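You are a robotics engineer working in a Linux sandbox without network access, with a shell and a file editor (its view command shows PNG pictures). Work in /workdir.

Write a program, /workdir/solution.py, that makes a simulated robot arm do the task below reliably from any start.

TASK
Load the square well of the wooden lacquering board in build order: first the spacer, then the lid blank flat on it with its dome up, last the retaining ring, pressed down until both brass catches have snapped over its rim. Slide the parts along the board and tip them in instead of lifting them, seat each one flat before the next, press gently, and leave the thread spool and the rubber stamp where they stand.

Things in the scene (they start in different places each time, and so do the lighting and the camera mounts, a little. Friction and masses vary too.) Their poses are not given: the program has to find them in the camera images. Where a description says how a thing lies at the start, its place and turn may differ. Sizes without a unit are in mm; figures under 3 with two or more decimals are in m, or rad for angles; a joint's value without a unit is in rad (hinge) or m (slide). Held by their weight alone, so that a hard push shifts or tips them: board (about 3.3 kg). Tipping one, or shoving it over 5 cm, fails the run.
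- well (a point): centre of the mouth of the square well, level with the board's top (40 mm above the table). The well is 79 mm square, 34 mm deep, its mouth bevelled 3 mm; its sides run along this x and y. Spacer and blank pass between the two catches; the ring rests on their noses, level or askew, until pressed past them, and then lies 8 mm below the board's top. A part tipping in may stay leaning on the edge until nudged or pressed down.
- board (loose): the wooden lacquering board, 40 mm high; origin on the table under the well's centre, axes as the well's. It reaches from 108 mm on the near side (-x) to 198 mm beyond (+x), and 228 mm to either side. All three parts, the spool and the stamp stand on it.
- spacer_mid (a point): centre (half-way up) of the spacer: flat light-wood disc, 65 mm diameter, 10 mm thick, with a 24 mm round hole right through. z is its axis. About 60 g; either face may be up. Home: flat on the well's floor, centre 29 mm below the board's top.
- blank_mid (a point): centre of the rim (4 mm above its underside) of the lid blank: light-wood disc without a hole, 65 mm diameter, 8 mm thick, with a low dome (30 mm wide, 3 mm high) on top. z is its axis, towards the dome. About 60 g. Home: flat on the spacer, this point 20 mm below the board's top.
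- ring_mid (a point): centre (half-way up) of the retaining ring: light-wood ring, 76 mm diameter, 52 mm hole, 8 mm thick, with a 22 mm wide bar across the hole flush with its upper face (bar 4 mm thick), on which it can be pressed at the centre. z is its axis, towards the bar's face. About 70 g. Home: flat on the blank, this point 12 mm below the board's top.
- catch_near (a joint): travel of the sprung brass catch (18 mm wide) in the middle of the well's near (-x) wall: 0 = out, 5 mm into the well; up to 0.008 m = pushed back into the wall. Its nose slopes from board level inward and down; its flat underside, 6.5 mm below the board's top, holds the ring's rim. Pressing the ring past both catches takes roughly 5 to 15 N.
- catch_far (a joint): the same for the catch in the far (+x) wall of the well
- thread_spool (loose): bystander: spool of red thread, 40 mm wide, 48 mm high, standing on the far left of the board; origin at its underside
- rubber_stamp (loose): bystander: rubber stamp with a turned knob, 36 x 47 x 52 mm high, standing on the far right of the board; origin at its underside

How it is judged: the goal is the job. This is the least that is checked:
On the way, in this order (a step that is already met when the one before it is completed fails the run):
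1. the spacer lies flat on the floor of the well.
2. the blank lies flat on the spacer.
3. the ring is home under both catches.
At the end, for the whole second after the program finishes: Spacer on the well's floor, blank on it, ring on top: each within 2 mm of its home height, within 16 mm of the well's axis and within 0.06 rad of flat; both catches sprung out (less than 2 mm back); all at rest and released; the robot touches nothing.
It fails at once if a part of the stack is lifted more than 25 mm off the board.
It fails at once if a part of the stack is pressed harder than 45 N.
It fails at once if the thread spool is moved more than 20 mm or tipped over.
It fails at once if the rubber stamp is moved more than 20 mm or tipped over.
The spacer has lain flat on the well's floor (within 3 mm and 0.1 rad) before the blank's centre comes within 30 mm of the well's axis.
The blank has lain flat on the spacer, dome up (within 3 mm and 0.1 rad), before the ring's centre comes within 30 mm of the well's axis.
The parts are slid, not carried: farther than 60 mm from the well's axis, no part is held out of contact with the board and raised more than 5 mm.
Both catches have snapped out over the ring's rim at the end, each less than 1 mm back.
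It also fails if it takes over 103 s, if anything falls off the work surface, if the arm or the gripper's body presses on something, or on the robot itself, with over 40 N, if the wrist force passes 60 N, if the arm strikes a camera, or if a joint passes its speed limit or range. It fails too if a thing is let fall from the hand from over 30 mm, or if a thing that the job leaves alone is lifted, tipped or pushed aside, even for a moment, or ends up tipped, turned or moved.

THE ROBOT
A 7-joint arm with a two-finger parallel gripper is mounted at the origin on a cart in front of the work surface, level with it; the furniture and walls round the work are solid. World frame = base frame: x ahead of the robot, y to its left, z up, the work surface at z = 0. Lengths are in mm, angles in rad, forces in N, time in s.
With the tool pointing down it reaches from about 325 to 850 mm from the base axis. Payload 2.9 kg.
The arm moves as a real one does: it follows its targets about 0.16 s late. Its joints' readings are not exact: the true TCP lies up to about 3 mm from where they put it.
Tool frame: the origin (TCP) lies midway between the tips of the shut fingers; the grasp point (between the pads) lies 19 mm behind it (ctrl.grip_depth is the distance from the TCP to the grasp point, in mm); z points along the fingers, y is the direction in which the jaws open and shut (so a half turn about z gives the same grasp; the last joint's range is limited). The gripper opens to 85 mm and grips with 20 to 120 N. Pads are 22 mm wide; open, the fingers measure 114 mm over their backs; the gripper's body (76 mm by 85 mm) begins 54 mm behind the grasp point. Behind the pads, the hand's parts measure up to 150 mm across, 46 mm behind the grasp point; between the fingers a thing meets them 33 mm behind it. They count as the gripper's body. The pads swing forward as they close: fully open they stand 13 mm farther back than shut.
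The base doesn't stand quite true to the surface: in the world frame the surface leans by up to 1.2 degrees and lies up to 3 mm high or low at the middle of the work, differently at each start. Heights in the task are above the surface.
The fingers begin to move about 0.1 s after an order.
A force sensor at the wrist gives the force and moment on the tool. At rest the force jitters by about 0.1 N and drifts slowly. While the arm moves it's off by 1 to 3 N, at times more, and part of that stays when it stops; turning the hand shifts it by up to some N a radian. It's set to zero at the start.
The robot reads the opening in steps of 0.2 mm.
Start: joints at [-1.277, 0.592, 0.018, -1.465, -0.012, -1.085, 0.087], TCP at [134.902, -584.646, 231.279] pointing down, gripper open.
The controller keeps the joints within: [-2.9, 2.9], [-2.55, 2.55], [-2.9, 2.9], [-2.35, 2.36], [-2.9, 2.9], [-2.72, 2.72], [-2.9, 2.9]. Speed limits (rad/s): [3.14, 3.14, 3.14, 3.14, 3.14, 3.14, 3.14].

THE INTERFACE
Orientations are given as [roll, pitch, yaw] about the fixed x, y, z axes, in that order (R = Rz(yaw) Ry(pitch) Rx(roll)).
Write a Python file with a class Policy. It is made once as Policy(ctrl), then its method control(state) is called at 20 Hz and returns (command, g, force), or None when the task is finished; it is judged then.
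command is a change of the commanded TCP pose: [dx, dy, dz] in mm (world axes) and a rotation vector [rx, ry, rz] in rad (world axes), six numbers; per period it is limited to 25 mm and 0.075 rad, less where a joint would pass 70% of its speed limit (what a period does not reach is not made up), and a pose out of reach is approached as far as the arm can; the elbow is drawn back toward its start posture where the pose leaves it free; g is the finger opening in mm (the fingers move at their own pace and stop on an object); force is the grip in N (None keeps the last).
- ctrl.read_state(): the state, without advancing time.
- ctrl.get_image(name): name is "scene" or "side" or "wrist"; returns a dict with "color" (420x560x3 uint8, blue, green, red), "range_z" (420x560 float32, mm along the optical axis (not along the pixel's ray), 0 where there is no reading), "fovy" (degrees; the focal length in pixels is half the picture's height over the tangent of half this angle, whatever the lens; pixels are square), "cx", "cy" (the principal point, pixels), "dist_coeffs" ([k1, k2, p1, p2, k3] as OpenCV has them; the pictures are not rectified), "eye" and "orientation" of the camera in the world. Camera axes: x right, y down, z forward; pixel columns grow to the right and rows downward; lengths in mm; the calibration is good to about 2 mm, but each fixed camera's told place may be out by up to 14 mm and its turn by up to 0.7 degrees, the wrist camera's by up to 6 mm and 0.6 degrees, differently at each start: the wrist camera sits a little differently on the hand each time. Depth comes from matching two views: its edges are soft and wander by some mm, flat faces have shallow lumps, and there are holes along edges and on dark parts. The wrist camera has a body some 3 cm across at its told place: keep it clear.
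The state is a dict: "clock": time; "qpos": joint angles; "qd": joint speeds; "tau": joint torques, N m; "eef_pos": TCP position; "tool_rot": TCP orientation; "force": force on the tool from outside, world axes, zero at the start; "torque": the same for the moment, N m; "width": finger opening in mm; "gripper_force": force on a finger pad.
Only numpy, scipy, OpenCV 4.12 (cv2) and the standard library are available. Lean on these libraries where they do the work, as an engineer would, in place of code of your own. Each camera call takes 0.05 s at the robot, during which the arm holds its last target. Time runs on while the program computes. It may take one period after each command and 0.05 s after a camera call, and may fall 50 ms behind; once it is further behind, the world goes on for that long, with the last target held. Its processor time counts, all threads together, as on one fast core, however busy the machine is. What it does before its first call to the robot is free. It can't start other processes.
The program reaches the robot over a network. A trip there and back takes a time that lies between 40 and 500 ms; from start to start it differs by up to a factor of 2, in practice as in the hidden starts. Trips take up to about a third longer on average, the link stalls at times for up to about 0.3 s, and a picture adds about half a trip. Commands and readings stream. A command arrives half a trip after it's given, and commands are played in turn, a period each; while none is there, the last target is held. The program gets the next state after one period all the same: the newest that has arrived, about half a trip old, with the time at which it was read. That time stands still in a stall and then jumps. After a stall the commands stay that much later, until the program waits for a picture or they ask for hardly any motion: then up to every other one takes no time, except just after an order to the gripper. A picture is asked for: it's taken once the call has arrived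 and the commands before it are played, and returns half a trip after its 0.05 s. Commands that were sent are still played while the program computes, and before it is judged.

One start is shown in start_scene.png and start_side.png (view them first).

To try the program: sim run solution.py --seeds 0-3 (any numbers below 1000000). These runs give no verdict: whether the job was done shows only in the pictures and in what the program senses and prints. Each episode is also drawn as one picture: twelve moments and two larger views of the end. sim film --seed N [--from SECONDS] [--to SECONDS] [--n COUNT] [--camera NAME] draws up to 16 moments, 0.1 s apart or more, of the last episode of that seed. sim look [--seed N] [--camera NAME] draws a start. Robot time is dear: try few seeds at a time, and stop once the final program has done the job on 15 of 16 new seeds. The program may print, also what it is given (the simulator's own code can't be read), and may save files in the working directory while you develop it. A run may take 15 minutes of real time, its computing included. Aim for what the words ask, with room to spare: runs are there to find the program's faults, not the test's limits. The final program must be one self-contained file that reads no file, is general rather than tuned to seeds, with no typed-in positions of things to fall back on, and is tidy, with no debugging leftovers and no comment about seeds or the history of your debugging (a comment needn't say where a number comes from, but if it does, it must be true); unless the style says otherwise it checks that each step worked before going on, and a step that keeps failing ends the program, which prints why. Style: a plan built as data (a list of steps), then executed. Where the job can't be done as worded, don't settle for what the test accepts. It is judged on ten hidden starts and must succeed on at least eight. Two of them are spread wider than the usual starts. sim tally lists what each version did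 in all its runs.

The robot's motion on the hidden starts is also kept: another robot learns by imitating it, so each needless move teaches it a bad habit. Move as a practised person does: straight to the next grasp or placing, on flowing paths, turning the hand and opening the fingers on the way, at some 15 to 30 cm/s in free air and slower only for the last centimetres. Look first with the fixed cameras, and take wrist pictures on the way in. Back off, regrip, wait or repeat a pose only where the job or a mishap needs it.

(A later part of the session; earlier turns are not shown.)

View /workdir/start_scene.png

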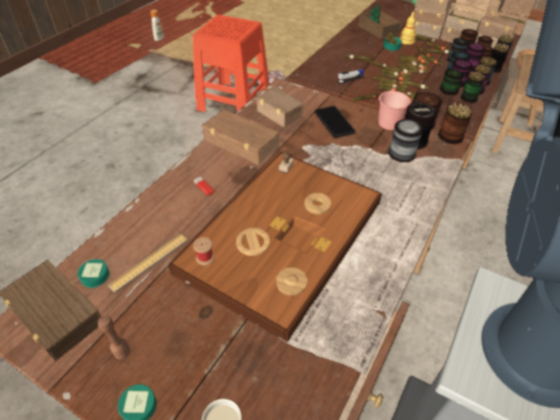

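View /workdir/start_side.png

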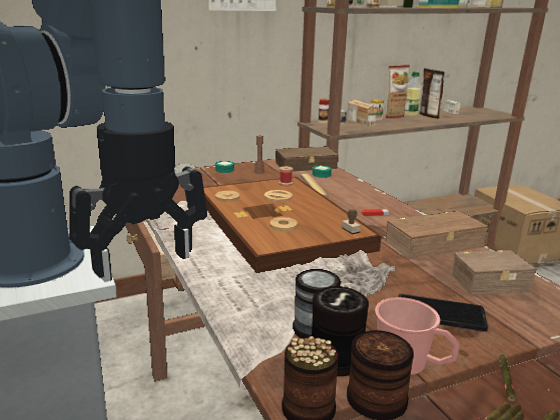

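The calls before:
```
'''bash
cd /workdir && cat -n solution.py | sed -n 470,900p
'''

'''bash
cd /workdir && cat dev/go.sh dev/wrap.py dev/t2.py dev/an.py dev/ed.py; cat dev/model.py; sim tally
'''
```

```text
   470	        self.rows = np.r_[self.rows, rows / doubts[:, None]]
   471	        self.values = np.r_[self.values, np.r_[slope, under] / doubts]
   472	        solution = np.linalg.lstsq(self.rows, self.values, rcond=None)[0]
   473	        self.plane = solution[:3]
   474	        self.camera_tilt = Frame(Rotation.from_rotvec([*solution[3:], 0]).as_matrix(), np.zeros(3))
   475	
   476	
   477	# ------------------------------------------------------------------------------------ moving
   478	
   479	PERIOD = 0.05
   480	TRAVEL, RISE, LOWER, GLIDE, SLIDE = 270.0, 160.0, 80.0, 30.0, 85.0      # speeds, mm/s
   481	PRESS, PRESS_LEAD = 3.4, 1.7                            # sinking speed; mm
   482	TURN_RATE, SKIM_TURN_RATE = 1.3, 0.3    # rad/s; turning fast, the arm doesn't hold its height well
   483	REACH = (350.0, 820.0)
   484	YAW_RANGE = 2.3                                         # hand's yaw about the arm's direction
   485	
   486	
   487	class Arm:
   488	    """Streams TCP targets; a pose is (x, y, z, yaw) with the tool pointing down."""
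   489	
   490	    START = np.array([-1.277, 0.592, 0.018, -1.465, -0.012, -1.085, 0.087])
   491	    AXES = np.array([[0, 0, 1], [0, 1, 0], [0, 0, 1], [0, -1, 0], [0, 0, 1], [0, -1, 0], [0, 0, 1.0]])
   492	    LINKS = np.array([[0, 126.59, 371.25], [0, 0, 475.52], [0, -99.33, 0], [0, 0, 373.65],
   493	                      [0, -74.02, 0], [0, 0, 0], [0, 0, 359.09]])
   494	    ELBOW_PULL = np.array([0, 0.020, 0.046, 0.046, 0.007, -0.012, 0])  # the controller's, per period
   495	    # A joint that reverses sticks until its servo has wound up; a lead on its target frees it.
   496	    STICTION = np.array([0, 0.008, 0, 0.006, 0, 0.005, 0])      # servo error that equals friction
   497	    REVERSAL = 0.003                                            # travel that counts as a reversal
   498	    WIND_UP = 0.22                                              # time constant of the integrator
   499	
   500	    def __init__(self):
   501	        self.state = None
   502	        self.opening = FORK
   503	        self.joints = self.START.copy()
   504	        self.sent = self.kinematics(self.joints)[0]
   505	        self.pose = np.r_[self.sent.origin, self.sent.yaw]
   506	        self.friction, self.wound = np.zeros(7), np.zeros(7)
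   507	
   508	    def kinematics(self, joints):
   509	        """The tool's frame and its Jacobian."""
   510	        turn, point, axes, pivots = np.eye(3), np.zeros(3), [], []
   511	        for step, axis, link in zip(Rotation.from_rotvec(self.AXES * joints[:, None]).as_matrix(),
   512	                                    self.AXES, self.LINKS):
   513	            axes.append(turn @ axis)
   514	            pivots.append(point)
   515	            turn = turn @ step
   516	            point = point + turn @ link
   517	        jacobian = np.c_[np.cross(axes, point - np.array(pivots)), axes].T
   518	        return Frame(turn * [-1, -1, 1], point), jacobian
   519	
   520	    @staticmethod
   521	    def tool(pose):
   522	        return Frame(Rotation.from_euler("xyz", [np.pi, 0, pose[3]]).as_matrix(), pose[:3])
   523	
   524	    @staticmethod
   525	    def twist(start, goal):
   526	        return np.r_[goal.origin - start.origin,
   527	                     Rotation.from_matrix(goal.turn @ start.turn.T).as_rotvec()]
   528	
   529	    def command(self, pose, unstick=True):
   530	        """The command for one period that takes the target to a pose."""
   531	        joints = self.joints + self.ELBOW_PULL * (self.START - self.joints)
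   532	        for _ in range(3):
   533	            frame, jacobian = self.kinematics(joints)
   534	            joints += np.linalg.pinv(jacobian) @ self.twist(frame, self.tool(pose))
   535	        self.friction = np.clip(self.friction + 2 * (joints - self.joints) / self.REVERSAL, -1, 1)
   536	        self.wound += (self.friction - self.wound) * PERIOD / (self.WIND_UP + PERIOD)
   537	        target = self.kinematics(joints + unstick * self.STICTION * (self.friction - self.wound))[0]
   538	        step = self.twist(self.sent, target)
   539	        step /= max(1, np.linalg.norm(step[:3]) / 24, np.linalg.norm(step[3:]) / 0.074)
   540	        self.sent = Frame(Rotation.from_rotvec(step[3:]).as_matrix() @ self.sent.turn,
   541	                          self.sent.origin + step[:3])
   542	        self.joints, self.pose = joints, np.array(pose)
   543	        return step, self.opening, 20.0
   544	
   545	    def hold(self, seconds):
   546	        for _ in range(round(seconds / PERIOD)):
   547	            yield self.command(self.pose)
   548	
   549	    def path(self, legs, blend, turn_rate=TURN_RATE):
   550	        """Poses, one a period, through (pose, speed) legs with the corners rounded."""
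   551	        poses = np.array([self.pose] + [pose for pose, _ in legs])
   552	        steps = np.diff(poses, axis=0)
   553	        spans = np.maximum(np.linalg.norm(steps[:, :3], axis=1) / [speed for _, speed in legs],
   554	                           np.abs(steps[:, 3]) / turn_rate)
   555	        times = np.r_[0, np.cumsum(spans + 1e-6)]
   556	        window = np.hanning(round(blend / PERIOD) + 3)[1:-1]
   557	        clock = np.arange(2 - len(window), times[-1] / PERIOD + len(window)) * PERIOD
   558	        return np.column_stack([np.convolve(np.interp(clock, times, axis), window / window.sum(), "valid")
   559	                                for axis in poses.T])
   560	
   561	    def follow(self, legs, blend=0.4):
   562	        for pose in self.path(legs, blend):
   563	            yield self.command(pose)
   564	
   565	    def skim(self, legs):
   566	        """Follow legs close over the board, rising a little whenever the fingertips bear on something."""
   567	        rest, lift, pause = self.state["force"][2], 0.0, 0
   568	        for pose in self.path(legs, 0.4, SKIM_TURN_RATE):
   569	            pause -= 1
   570	            if self.state["force"][2] - rest > 5 and pause <= 0:
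   571	                lift, pause = lift + 0.8, 10
   572	            yield self.command(pose + [0, 0, lift, 0])
   573	
   574	    def press(self, approach, goal, limit):
   575	        """Come down through the `approach` legs, then bear on towards `goal` until the force is `limit`.
   576	
   577	        The arm is stiff and the link is slow, so the target never runs more than PRESS_LEAD below
   578	        the measured TCP: that bounds the force however late the force reading is.
   579	        """
   580	        rest, begin = self.state["force"][2], approach[-1][0]
   581	        speed = PRESS * np.linalg.norm(goal[:3] - begin[:3]) / (begin[2] - goal[2])
   582	        poses, index, waited = self.path(approach + [(goal, speed)], 0.3), 0, 0
   583	        while self.state["force"][2] - rest < limit and waited < 1.5 / PERIOD:
   584	            height = self.state["eef_pos"][2]
   585	            if height < goal[2] + 0.9:
   586	                break
   587	            if index < len(poses) and poses[index, 2] > min(begin[2] - 1, height - PRESS_LEAD):
   588	                index, waited = index + 1, 0
   589	            else:
   590	                waited += 1
   591	            yield self.command(poses[index - 1], unstick=False)
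   592	
   593	
   594	# ---------------------------------------------------------------------------------- planning
   595	
   596	SKIM = 2.5              # fingertips over the board; much higher, their round corners ride up a rim
   597	STANDOFF = 16.0         # gap behind a part where the fingers come down
   598	HOVER, INSPECT, SURVEY = 30.0, 60.0, 140.0      # fingertip heights
   599	NEAR_WELL = 60.0        # a part nearer than this to the well's axis is about to tip in
   600	FINGERS = np.array([PAD_HALF, FORK / 2 + 13])   # half sizes of the hand at the parts' height
   601	KNUCKLES = np.array([14.0, FORK / 2 + 33])      # and at the bystanders' height
   602	
   603	
   604	def fork_depth(part):
   605	    """From the TCP to the centre of a part that sits in the fork."""
   606	    return PAD_HALF + np.sqrt(part.radius ** 2 - FORK ** 2 / 4)
   607	
   608	
   609	def gap_to_hand(tcp, course, half, point):
   610	    """Least distance from a point to the hand's rectangle over a series of poses."""
   611	    offset = point - tcp
   612	    local = np.c_[(offset * heading(course).T).sum(1), (offset * heading(course + np.pi / 2).T).sum(1)]
   613	    return np.linalg.norm(np.maximum(np.abs(local) - half, 0), axis=1).min()
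   614	
   615	
   616	def push_path(place, swerve, bend, standoff):
   617	    """Part centres and courses of a push that sets off askew and then curves round to the well."""
   618	    radial = np.arctan2(-place[1], -place[0])
   619	    corner = place + bend * heading(radial + swerve)
   620	    distance = np.linalg.norm(corner)
   621	    inward = -corner / distance
   622	    after = np.clip(distance - NEAR_WELL, bend / 4, bend)
   623	    t = np.linspace(0, 1, 9)[:, None]
   624	    curve = (1 - t) ** 2 * place + 2 * t * (1 - t) * corner + t ** 2 * (corner + after * inward)
   625	    tangent = (1 - t) * bend * heading(radial + swerve) + t * after * inward
   626	    courses = radial + wrap(np.arctan2(tangent[:, 1], tangent[:, 0]) - radial)
   627	    straight = np.linspace(curve[-1], -min(12, distance - after) * inward, 7)[1:]
   628	    return (np.r_[[place - standoff * heading(courses[0])], curve, straight],
   629	            np.r_[courses[0], courses, [courses[-1]] * len(straight)])
   630	
   631	
   632	def plan_push(board, part, place, others, bystanders):
   633	    """TCP places and courses that bring a part over the well, as straight as there's room for."""
   634	    bend = np.clip((np.linalg.norm(place) - NEAR_WELL) / 2, 1, 30)
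   635	    shapes = sorted((abs(swerve) + 0.3 * stretch + 0.5 * tight, swerve, bend * (1 + stretch),
   636	                     STANDOFF * (1 - tight / 2))
   637	                    for swerve in np.radians(np.arange(-100, 101, 10))
   638	                    for stretch in (0, 1) for tight in (0, 1))
   639	    best = (np.inf,)
   640	    for awkward, *shape in shapes:
   641	        if awkward > best[0]:
   642	            break
   643	        centres, courses = push_path(place, *shape)
   644	        if not over_board(centres, 18).all():
   645	            continue
   646	        tcp = centres - fork_depth(part) * heading(courses).T
   647	        reach = np.linalg.norm(board.out(lifted(tcp, 0.0))[:, :2], axis=1)
   648	        room = [reach.min() - REACH[0] + 10, REACH[1] - reach.max()]
   649	        for thing, at in others + bystanders:
   650	            passing = np.linalg.norm(centres[1:] - at, axis=1)
   651	            room += [gap_to_hand(tcp, courses, FINGERS, at) - thing.radius,
   652	                     passing.min() - thing.radius - part.radius + 6]
   653	        room += [gap_to_hand(tcp, courses, KNUCKLES, at) - thing.top for thing, at in bystanders]
   654	        cost = awkward + 0.03 * (np.maximum(12 - np.array(room), 0) ** 2).sum()
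   655	        if min(room) > 0 and cost < best[0]:
   656	            best = (cost, tcp, courses)
   657	    if best[0] == np.inf:
   658	        raise Failure("there is no room for the hand behind the part")
   659	    return best[1:]
   660	
   661	
   662	@dataclass(frozen=True)
   663	class Step:
   664	    """An action, the check that it worked, and the remedies to try in turn for each way it can fail."""
   665	    action: str
   666	    part: str = None
   667	    check: str = None
   668	    remedies: dict = field(default_factory=dict)
   669	    tries: int = 5
   670	
   671	
   672	DISC_REMEDIES = {Astray: ["fetch_disc"], Askew: ["nudge", "fetch_disc"]}
   673	PLAN = [
   674	    Step("look_over_scene"),
   675	    Step("survey_well", "spacer"),
   676	    Step("tip_in", "spacer", "lies_flat", DISC_REMEDIES),
   677	    Step("tip_in", "blank", "lies_flat", DISC_REMEDIES),
   678	    Step("slide_on_catches", "ring", "is_over_well", {Astray: ["fetch_ring"]}),
   679	    Step("press_home", "ring", "is_latched",
   680	         {Astray: ["fetch_and_press"], Askew: ["press_again", "fetch_and_press"]}),
   681	]
   682	
   683	
   684	class Policy:
   685	    def __init__(self, ctrl):
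   686	        self.ctrl, self.arm, self.surface = ctrl, Arm(), Surface()
   687	        self.board = None       # the board's frame
   688	        self.mount = None       # the wrist camera's true pose on the hand
   689	        self.places = {}        # where each part lies that is not yet seated
   690	        self.bystanders = []
   691	        self.face = None        # plane of the uppermost part in the well
   692	        self.commands = self.execute(PLAN)
   693	
   694	    def control(self, state):
   695	        self.arm.state = state
   696	        return next(self.commands, None)
   697	
   698	    def execute(self, plan):
   699	        for step in plan:
   700	            action, title = step.action, f"{step.action} {step.part or ''}".strip()
   701	            remedies = {kind: cycle(actions) for kind, actions in step.remedies.items()}
   702	            for _ in range(step.tries):
   703	                try:
   704	                    if action:
   705	                        yield from getattr(self, action)(step.part)
   706	                    action = None
   707	                    if step.check:
   708	                        getattr(self, step.check)(step.part)
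   709	                    break
   710	                except Failure as failure:
   711	                    print(f"{title}: {failure}")
   712	                    if type(failure) in remedies:
   713	                        action = next(remedies[type(failure)])
   714	            else:
   715	                print(f"Stopping: {title} failed {step.tries} times.")
   716	                return
   717	        print("Done: the stack is seated and both catches hold the ring.")
   718	
   719	    # Helpers.
   720	
   721	    def at(self, xy, height, yaw=None):
   722	        """The arm's pose with the fingertips at a height over a place on the board."""
   723	        point = self.board.out(lifted(xy, height))
   724	        if self.surface.plane is not None:
   725	            top = self.surface.plane @ lifted(point[:2], 1.0)
   726	            point[2] = top + height - TIP_RISE * self.arm.opening / FORK
   727	        return np.r_[point, self.arm.pose[3] if yaw is None else yaw]
   728	
   729	    def others(self, name):
   730	        return [(PARTS[other], at) for other, at in self.places.items() if other != name]
   731	
   732	    def uphill(self):
   733	        return heading(np.arctan2(self.face[1], self.face[0]))
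   734	
   735	    def push_for(self, name):
   736	        """A part's push: TCP places, courses, and the hand's yaws, which need the least turning."""
   737	        tcp, courses = plan_push(self.board, PARTS[name], self.places[name], self.others(name),
   738	                                 self.bystanders)
   739	        world = self.board.out(lifted(tcp, 0.0))
   740	        bearings = np.arctan2(world[:, 1], world[:, 0])
   741	        options = [courses + self.board.yaw + turns * np.pi for turns in range(-2, 3)]
   742	        return tcp, courses, min(options, key=lambda yaws: (
   743	            max(np.abs(yaws - bearings).max(), YAW_RANGE), abs(yaws[0] - self.arm.pose[3])))
   744	
   745	    def wrist_view(self):
   746	        """A wrist picture; the camera's mount and the board's height are learnt from it."""
   747	        view = View(self.ctrl.get_image("wrist"))
   748	        self.arm.state = self.ctrl.read_state()
   749	        self.mount = self.mount or calibrate_mount(view, self.arm.state["width"])
   750	        tool = view.pose @ Frame(MOUNT_TURN, MOUNT_AT).inverse()
   751	        view.pose = tool @ self.mount
   752	        self.surface.add(level_board(view, self.board), tool)
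   753	        view.pose = tool @ self.surface.camera_tilt @ self.mount
   754	        self.board = level_board(view, self.board)
   755	        return view
   756	
   757	    def update_places(self, view):
   758	        for name, place in self.places.items():
   759	            seen = part_in_view(view, self.board, PARTS[name], place)
   760	            self.places[name] = place if seen is None else seen
   761	
   762	    def inspect(self, name):
   763	        """Look into the well and measure the face of the part that should be uppermost."""
   764	        view = self.wrist_view()
   765	        self.board = (refine_well(view, self.board)
   766	                      or refine_well(view, locate_well(view, self.board, 24)) or self.board)
   767	        self.face = face_in_well(view, self.board, PARTS[name])
   768	        if self.face is None:
   769	            raise Astray("the part is not in the well")
   770	        return view
   771	
   772	    def push(self, name, last_legs):
   773	        """Look at a part on the way in, come down behind it and slide it to the well.
   774	
   775	        The stroke ends with `last_legs`: (TCP's distance past the well's axis, height, speed).
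   776	        """
   777	        tcp, courses, yaws = self.push_for(name)
   778	        self.arm.opening = FORK
   779	        camera_ahead = np.cos(yaws[0] - self.board.yaw - courses[0]) > 0
   780	        spot = tcp[0] if camera_ahead else self.places[name] + 20 * heading(courses[0])
   781	        yield from self.arm.follow([(self.at(spot, INSPECT, yaws[0]), TRAVEL)])
   782	        if np.linalg.norm(self.places[name]) > NEAR_WELL:
   783	            self.update_places(self.wrist_view())
   784	            tcp, courses, yaws = self.push_for(name)
   785	        glide = GLIDE * np.linalg.norm(tcp[1] - tcp[0]) / STANDOFF
   786	        legs = [(self.at(tcp[0], HOVER, yaws[0]), TRAVEL),
   787	                (self.at(tcp[0], SKIM + 5, yaws[0]), LOWER),
   788	                (self.at(tcp[1], SKIM, yaws[1]), glide)]
   789	        legs += [(self.at(xy, SKIM, yaw), SLIDE) for xy, yaw in zip(tcp[2:], yaws[2:])]
   790	        legs += [(self.at(along * heading(courses[-1]), height, yaws[-1]), speed)
   791	                 for along, height, speed in last_legs]
   792	        yield from self.arm.skim(legs)
   793	
   794	    def search(self, name):
   795	        """Look for a part that was lost between its last place and the well."""
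   796	        spot = self.places[name] / 4 - 45 * heading(self.arm.pose[3] - self.board.yaw)
   797	        yield from self.arm.follow([(self.at(spot, SURVEY + 60), TRAVEL)])
   798	        view = self.wrist_view()
   799	        place = search_part(view, self.board, PARTS[name], self.others(name) + self.bystanders)
   800	        # A part that leans in the well is pushed on from its high side.
   801	        self.places[name] = place if self.face is None else place + 4 * self.uphill()
   802	
   803	    def bear_down(self, start, goal, height, limit):
   804	        """Press with the shut fingers on the face in the well, from one place towards another."""
   805	        self.arm.opening = 0.0
   806	        top = self.face @ lifted(start, 1.0) + 0.8 * PAD_HALF * np.linalg.norm(self.face[:2])
   807	        yield from self.arm.press([(self.at(start, top + 8), LOWER), (self.at(start, top + 1.5), 25.0)],
   808	                                  self.at(goal, min(height, top - 1)), limit)
   809	        clear_view = -20 * heading(self.arm.pose[3] - self.board.yaw)
   810	        yield from self.arm.follow([(self.at(goal, 12), LOWER), (self.at(clear_view, INSPECT), RISE)], 0.25)
   811	
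   812	    # Actions.
   813	
   814	    def look_over_scene(self, _):
   815	        view = View(self.ctrl.get_image("scene"))
   816	        board = find_board(view)
   817	        self.board = refine_well(view, board) or board
   818	        self.places = find_parts(view, self.board)
   819	        self.bystanders = find_bystanders(view, self.board)
   820	        yield from ()
   821	
   822	    def survey_well(self, name):
   823	        """Take a wrist picture of the well from the point that is least out of the way to a part."""
   824	        tcp, _, yaws = self.push_for(name)
   825	        spots = np.mgrid[-200:201:10, -250:251:10].reshape(2, -1).T.astype(float)
   826	        plates = np.array([[-1, -1], [-1, 1], [1, -1], [1, 1]]) * np.add(PLATE_HALF, [PLATE_X, 0])
   827	        ahead = (plates - spots[:, None]) @ heading(yaws[0] - self.board.yaw)
   828	        aside = (plates - spots[:, None]) @ heading(yaws[0] - self.board.yaw + np.pi / 2)
   829	        world = self.board.out(lifted(spots, SURVEY))
   830	        fit = (np.all((ahead > -45) & (ahead < 128) & (np.abs(aside) < 160), axis=1)
   831	               & (np.hypot(world[:, 0], world[:, 1]) > REACH[0]))
   832	        way = (np.linalg.norm(world - self.arm.pose[:3], axis=1)
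   833	               + np.linalg.norm(lifted(spots - tcp[0], SURVEY - HOVER), axis=1))
   834	        spot = spots[np.where(fit, way, np.inf).argmin()]
   835	        yield from self.arm.follow([(self.at(spot, SURVEY, yaws[0]), TRAVEL)], blend=0.6)
   836	        view = self.wrist_view()
   837	        board = locate_well(view, self.board, 30)
   838	        self.board = refine_well(view, board) or board
   839	        self.update_places(view)
   840	
   841	    def tip_in(self, name):
   842	        yield from self.push(name, [(-22, SKIM, SLIDE), (0, INSPECT, RISE)])
   843	
   844	    def slide_on_catches(self, name):
   845	        """Bring the ring right over the well; the fork draws back before it rises, or it would lift it."""
   846	        end = 0.5 - fork_depth(PARTS[name])
   847	        yield from self.push(name, [(end, SKIM, GLIDE), (end, SKIM + 0.25, 1.0), (end - 5, SKIM + 1, GLIDE),
   848	                                    (end - 5, 22, LOWER), (0, HOVER, RISE)])
   849	
   850	    def press_home(self, name):
   851	        yield from self.bear_down(np.zeros(2), np.zeros(2), PARTS[name].home - 0.6, 16.0)
   852	
   853	    # Remedies.
   854	
   855	    def fetch_disc(self, name):
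   856	        yield from self.search(name)
   857	        yield from self.tip_in(name)
   858	
   859	    def fetch_ring(self, name):
   860	        yield from self.search(name)
   861	        yield from self.slide_on_catches(name)
   862	
   863	    def nudge(self, name):
   864	        """Stroke a leaning disc's high side down and away from the edge that holds it."""
   865	        uphill = self.uphill()
   866	        yield from self.bear_down(18 * uphill, 8 * uphill, self.face @ lifted(27 * uphill, 1.0) - 7, 12.0)
   867	
   868	    def fetch_and_press(self, name):
   869	        yield from self.fetch_ring(name)
   870	        self.is_over_well(name)
   871	        yield from self.press_home(name)
   872	
   873	    def press_again(self, name):
   874	        """Press once more, a little harder and deeper, starting on the side that stands high."""
   875	        yield from self.bear_down(4 * self.uphill(), np.zeros(2), PARTS[name].home - 1.0, 21.0)
   876	
   877	    # Checks.
   878	
   879	    def require_home(self, name, lean, height):
   880	        tilt, high = np.arctan(np.linalg.norm(self.face[:2])), self.face[2] - PARTS[name].home
   881	        if tilt > lean or abs(high) > height:
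   882	            raise Askew(f"it lies {high:.1f} mm high and leans by {tilt:.2f} rad")
   883	
   884	    def lies_flat(self, name):
   885	        view = self.inspect(name)
   886	        self.require_home(name, 0.05, 1.8)
   887	        if name == "blank" and dome_height(view, self.board, self.face) < 1.0:
   888	            raise Failure("its dome is not up")
   889	        del self.places[name]
   890	
   891	    def is_over_well(self, name):
   892	        self.inspect(name)
   893	        if self.face @ lifted(MOUTH_HALF * self.uphill(), 1.0) > PARTS[name].thickness + 1.5:
   894	            raise Astray("it still hangs over the well's edge")
   895	
   896	    def is_latched(self, name):
   897	        view = self.inspect(name)
   898	        self.require_home(name, 0.04, 1.2)
   899	        if not catches_out(view, self.board):
   900	            raise Askew("a catch has not sprung out")
```

```text
#!/bin/bash
cd /workdir; cat solution.py dev/wrap.py > dev/logged.py; sim run dev/logged.py --seeds $1


# ---- development logging ----
import pickle, time, traceback
_P=Policy
class Policy(_P):
    def __init__(s,ctrl):
        s.hs=[];s.log=[];s.ims=[];s.ev=[]
        class C:
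            def get_image(_,n):
                im=ctrl.get_image(n); s.ims.append((n,im,ctrl.read_state(),len(s.log))); return im
            def read_state(_): return ctrl.read_state()
        super().__init__(C())
    def inspect(s,name):
        try: return super().inspect(name)
        finally: print('  t=%.1f'%s.arm.state['clock'],name,'face',None if s.face is None else s.face.round(2).tolist(),'well',s.board.origin.round(1))
    def control(s,st):
        t=time.process_time(); n=len(s.ims)
        try: r=super().control(st)
        except Exception: print(traceback.format_exc()); r=None
        if len(s.ims)>n: s.ev.append((len(s.log),len(s.ims)-1,s.board and (s.board.turn,s.board.origin),s.mount and (s.mount.turn,s.mount.origin),dict(s.places),s.face,time.process_time()-t))
        s.log.append((st,s.arm.pose.copy(),s.arm.sent.origin.copy(),s.arm.joints.copy(),s.arm.opening))
        if r is None:
            key=int(s.ims[0][1]['eye'][0]*1000); print('key',key)
            pickle.dump((s.log,s.ims,s.ev),open('dev/data/run_%d.pkl'%key,'wb'))
        return r
import sys,glob,pickle,time; sys.path.insert(0,'.')
from solution import *
np.set_printoptions(precision=1,suppress=True,linewidth=200)
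for f in sorted(glob.glob('dev/data/sc_*'))+sorted(glob.glob('dev/data/cap*')):
    d=pickle.load(open(f,'rb'))
    class C:
        def get_image(s,n):
            if n!='scene': raise KeyError
            return d['scene']
    p=Policy(C()); n=0; t=time.process_time()
    try:
        while p.control(d['st']): n+=1
    except KeyError: pass
    o=[]; P0=dict(p.places)
    for k in PARTS:
        tcp,c,y=p.push_for(k); pl=p.places.pop(k); o.append((round(np.degrees(wrap(c[0]-np.arctan2(-pl[1],-pl[0])))),round(np.degrees(y[0])))); p.arm.pose[3]=y[-1]
    print(f[9:],n,'%.2f'%(time.process_time()-t),p.board.into(p.arm.pose[:3]),o,[round(min(np.linalg.norm(a-b[1])-PARTS[k].radius for k,a in P0.items())) for b in p.bystanders],round(min(np.linalg.norm(a-b) for a in P0.values() for b in P0.values() if a is not b)))
v=View(d['scene']); c=v.cloud(1); 
for y in range(-600,-200,50):
    m=(c[:,1]>y)&(c[:,1]<y+50)&(c[:,0]>150)&(c[:,0]<650)&(c[:,2]>60)&(c[:,2]<190); print(y,m.sum() and (np.percentile(c[m,2],99).round(),np.percentile(c[m,0],[1,99])))
import sys,glob,pickle; sys.path.insert(0,'.'); sys.path.insert(0,'dev')
from solution import *; from plot import *
np.set_printoptions(precision=2,suppress=True,linewidth=220)
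def load(key):
    log,ims,ev=pickle.load(open(f'dev/data/run_{key}.pkl','rb'))
    t=np.array([l[0]['clock'] for l in log]); B=Frame(*ev[-1][2])
    A=B.into(np.array([l[0]['eef_pos'] for l in log])); C=B.into(np.array([l[1][:3] for l in log])); F=np.array([l[0]['force'] for l in log])
    return log,ims,ev,t,B,A,C,F
if __name__=='__main__':
  pl=[]
  for key in sys.argv[1:]:
    log,ims,ev,t,B,A,C,F=load(key); lag=9
    for e in ev: print(key,e[0],'cpu %.2f'%e[6],e[2][1],np.degrees(e[2][0][:2,2]),round(np.degrees(Frame(*e[2]).yaw),2),{k:v.round(1).tolist() for k,v in e[4].items()})
    m=ev[-1][3]; print('mount',m[1]-MOUNT_AT,np.degrees(Rotation.from_matrix(m[0]@MOUNT_TURN.T).as_rotvec()))
    tc=np.r_[t[lag:],t[-1]+.05*np.arange(1,lag+1)]
    X=np.zeros(len(A))
    for i in range(len(A)):
        c=C[max(0,i-16):i+1]; 
        if len(c)<2: continue
        a,b=c[:-1,:2],c[1:,:2]; d=b-a; u=np.clip(((A[i,:2]-a)*d).sum(1)/((d*d).sum(1)+1e-9),0,1); e=A[i,:2]-a-u[:,None]*d; j=np.linalg.norm(e,axis=1).argmin(); X[i]=np.linalg.norm(e[j])
    pl+=[plot([(t,A[:,2]+.6),(tc,C[:,2]+.6),(t,np.where(A[:,2]<25,X,np.nan))],(0,t[-1]),(-12,28),H=300,title=key+' tip height actual(blue) cmd(red), cross-track(green)'),plot([(t,F[:,2]),(t,np.hypot(F[:,0],F[:,1]))],(0,t[-1]),(-5,35),H=160,title='Fz, Fxy')]
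  cv2.imwrite('pics/v.png',np.vstack(pl))
class Ed:
    def __init__(s): s.s=open('/workdir/solution.py').read()
    def rep(s,a,b,cnt=1): assert s.s.count(a)==cnt,(a,s.s.count(a)); s.s=s.s.replace(a,b)
    def between(s,a,b,new): i=s.s.index(a); j=s.s.index(b,i) if b else len(s.s); s.s=s.s[:i]+new+s.s[j:]
    def save(s): open('/workdir/solution.py','w').write(s.s)
"""My own rough model of the well, built from the task text."""
import numpy as np, mujoco
def mesh(n,v): return f'<mesh name="{n}" vertex="{" ".join("%.6f"%(x/1000) for x in np.ravel(v))}"/>'
def annulus(n,ri,ro,h,N,mass):
    a=[];g=[]
    for i in range(N):
        v=[[r*np.cos(t),r*np.sin(t),z] for r in(ri,ro) for t in(2*np.pi*i/N,2*np.pi*(i+1)/N) for z in(-h/2,h/2)]
        a.append(mesh(f'{n}{i}',v)); g.append(f'<geom type="mesh" mesh="{n}{i}" mass="{mass/N}" rgba=".9 .8 .5 1"/>')
    return ''.join(a),''.join(g)
def build(mu,muf,w,muc=0.2,tip=-6.0):
    A='';G=''
    for k in range(4):
        c,s=np.cos(k*np.pi/2),np.sin(k*np.pi/2)
        v=[[c*x-s*y,s*x+c*y,z] for x,z in((42.5,0),(39.5,-3),(39.5,-40),(230,-40),(230,0)) for y in(-230,230)]
        A+=mesh(f'w{k}',v); G+=f'<geom type="mesh" mesh="w{k}" contype="2" conaffinity="5" rgba=".6 .35 .15 1"/>'
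    A+=mesh('c',[[x,y,z] for x,z in((42.5,-0.05),(34.5,tip),(34.5,-6.5),(55,-6.5),(55,-0.05)) for y in(-9,9)])
    a1,g1=annulus('s',12,32.5,10,20,.06);a2,g2=annulus('r',26,38,8,24,.06)
    A+=mesh('d',[[r*np.cos(t),r*np.sin(t),4+3*(1-(r/15)**2)] for r in(1,6,11,15) for t in np.arange(16)*np.pi/8])
    C=''.join(f'<body euler="0 0 {e}"><joint type="slide" axis="1 0 0" range="0 .008" stiffness="400" springref="-.002" damping="3" armature=".02" solreflimit=".004 1"/><geom type="mesh" mesh="c" mass=".01" contype="2" conaffinity="5" priority="1" friction="{muc}" rgba=".8 .7 .1 1"/></body>' for e in(0,180))
    F=''.join(f'<body><joint type="slide" axis="0 {s} 0" damping="50" armature="1" name="f{s}"/><geom type="box" size=".011 .00375 .02" pos="0 {s*.00375} .02" priority="2" friction="{muf}" contype="4" conaffinity="3" mass=".01" rgba=".1 .1 .1 1"/></body>' for s in(1,-1))
    x=f'''<mujoco><option timestep=".001" cone="elliptic" impratio="5" integrator="implicitfast"/>
<default><geom friction="{mu}" solref=".004 1" solimp=".95 .99 .001" contype="1" conaffinity="7"/></default>
<asset>{A}{a1}{a2}</asset><worldbody><light pos="0 0 1"/>{G}<geom type="box" size=".05 .05 .003" pos="0 0 -.037" contype="2" conaffinity="5"/>
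<body name="spacer"><freejoint/>{g1}</body>
<body name="blank"><freejoint/><geom type="cylinder" size=".0325 .004" mass=".058"/><geom type="mesh" mesh="d" mass=".002"/></body>
<body name="ring"><freejoint/>{g2}<geom type="box" size=".028 .011 .002" pos="0 0 .002" mass=".01"/></body>{C}
<body gravcomp="1"><inertial pos="0 0 0" mass="2" diaginertia=".01 .01 .01"/><joint name="x" type="slide" axis="1 0 0" damping="400"/><joint name="y" type="slide" axis="0 1 0" damping="400"/><joint name="z" type="slide" axis="0 0 1" damping="400"/><joint name="a" axis="0 0 1" damping="2"/>{F}</body>
</worldbody><actuator><position joint="x" kp="20000"/><position joint="y" kp="20000"/><position joint="z" kp="20000"/><position joint="a" kp="100"/><position joint="f1" kp="5000"/><position joint="f-1" kp="5000"/></actuator></mujoco>'''
    return mujoco.MjModel.from_xml_string(x)
RAD=[32.5,32.5,38];TH=[10,8,8];HOME=[-29,-20,-12]
class Sim:
    def __init__(s,part,rng,mu,muf,w,**k):
        s.m=build(mu,muf,w,**k); s.d=mujoco.MjData(s.m); s.part=part; s.w=w; s.rng=rng; s.fmax=np.zeros(2)
        for i in range(3):
            if i<part: s.put(i,[*rng.uniform(-6,6,2),HOME[i]])
            else: s.put(i,[-200+90*i,200,TH[i]/2])
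    def put(s,i,p):
        a=s.rng.uniform(0,6.3); s.d.qpos[7*i:7*i+7]=[*(np.array(p)/1000),np.cos(a/2),0,0,np.sin(a/2)]
    def hand(s,p,yaw,w):
        v=[*(np.array(p)/1000),yaw,w/2000,w/2000]; s.d.qpos[-6:]=v; s.d.ctrl[:]=v
    def move(s,p,v,fstop=1e9):
        p0=s.d.ctrl[:3].copy(); p=np.array(p)/1000; n=max(1,int(np.linalg.norm(p-p0)*1e6/v/5)); f=np.zeros(3)
        for i in range(1,n+1):
            s.d.ctrl[:3]=p0+(p-p0)*i/n; mujoco.mj_step(s.m,s.d,5)
            f=.8*f+.2*s.d.qfrc_constraint[-6:-3]; s.fmax=np.maximum(s.fmax,[np.hypot(*f[:2]),abs(f[2])])
            if np.linalg.norm(f)>fstop: return False
        return True
    def wait(s,t): mujoco.mj_step(s.m,s.d,int(t*1000))
    def pose(s,i=None):
        i=s.part if i is None else i
        q=s.d.qpos[7*i:7*i+7]; w,x,y,z=q[3:]
        return q[:3]*1000,np.degrees(np.arccos(np.clip(1-2*(x*x+y*y),-1,1)))
    def home(s):
        p,t=s.pose(); 
        return abs(p[2]-HOME[s.part])<1.5 and (t<3 or (s.part==0 and t>177)) and (s.part<2 or max(s.d.qpos[21:23])<.001)
version 1, dev/cap.py: 4 runs, on seeds 0-3; peak wrist force 1 N, highest fall 0 mm, largest shift of a thing to be left alone 0 mm
version 2, dev/probe.py: 2 runs, on seeds 2-3; peak wrist force 2 N, highest fall 0 mm, largest shift of a thing to be left alone 0 mm
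version 3, dev/cap.py: 24 runs, on seeds 4-27; peak wrist force 0 N, highest fall 0 mm, largest shift of a thing to be left alone 0 mm
version 4, dev/logged.py: 2 runs, on seeds 9-10; peak wrist force 45 N, highest fall 0 mm, largest shift of a thing to be left alone 0 mm
version 5, dev/logged.py: 2 runs, on seeds 9-10; peak wrist force 23 N, highest fall 7 mm, largest shift of a thing to be left alone 0 mm
version 6, dev/logged.py: 3 runs, on seeds 10-12; peak wrist force 12 N, highest fall 7 mm, largest shift of a thing to be left alone 0 mm
version 7, dev/logged.py: 2 runs, on seeds 17-18; peak wrist force 2 N, highest fall 0 mm, largest shift of a thing to be left alone 0 mm
version 8, dev/logged.py: 2 runs, on seeds 17-18; peak wrist force 23 N, highest fall 6 mm, largest shift of a thing to be left alone 0 mm
version 9, dev/logged.py: 2 runs, on seeds 17-18; peak wrist force 23 N, highest fall 5 mm, largest shift of a thing to be left alone 17 mm
version 10, dev/logged.py: 1 runs, on seeds 18; peak wrist force 7 N, highest fall 4 mm, largest shift of a thing to be left alone 0 mm
version 11, dev/logged.py: 2 runs, on seeds 6,21; peak wrist force 17 N, highest fall 7 mm, largest shift of a thing to be left alone 18 mm
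The program as it stands hasn't run.
```

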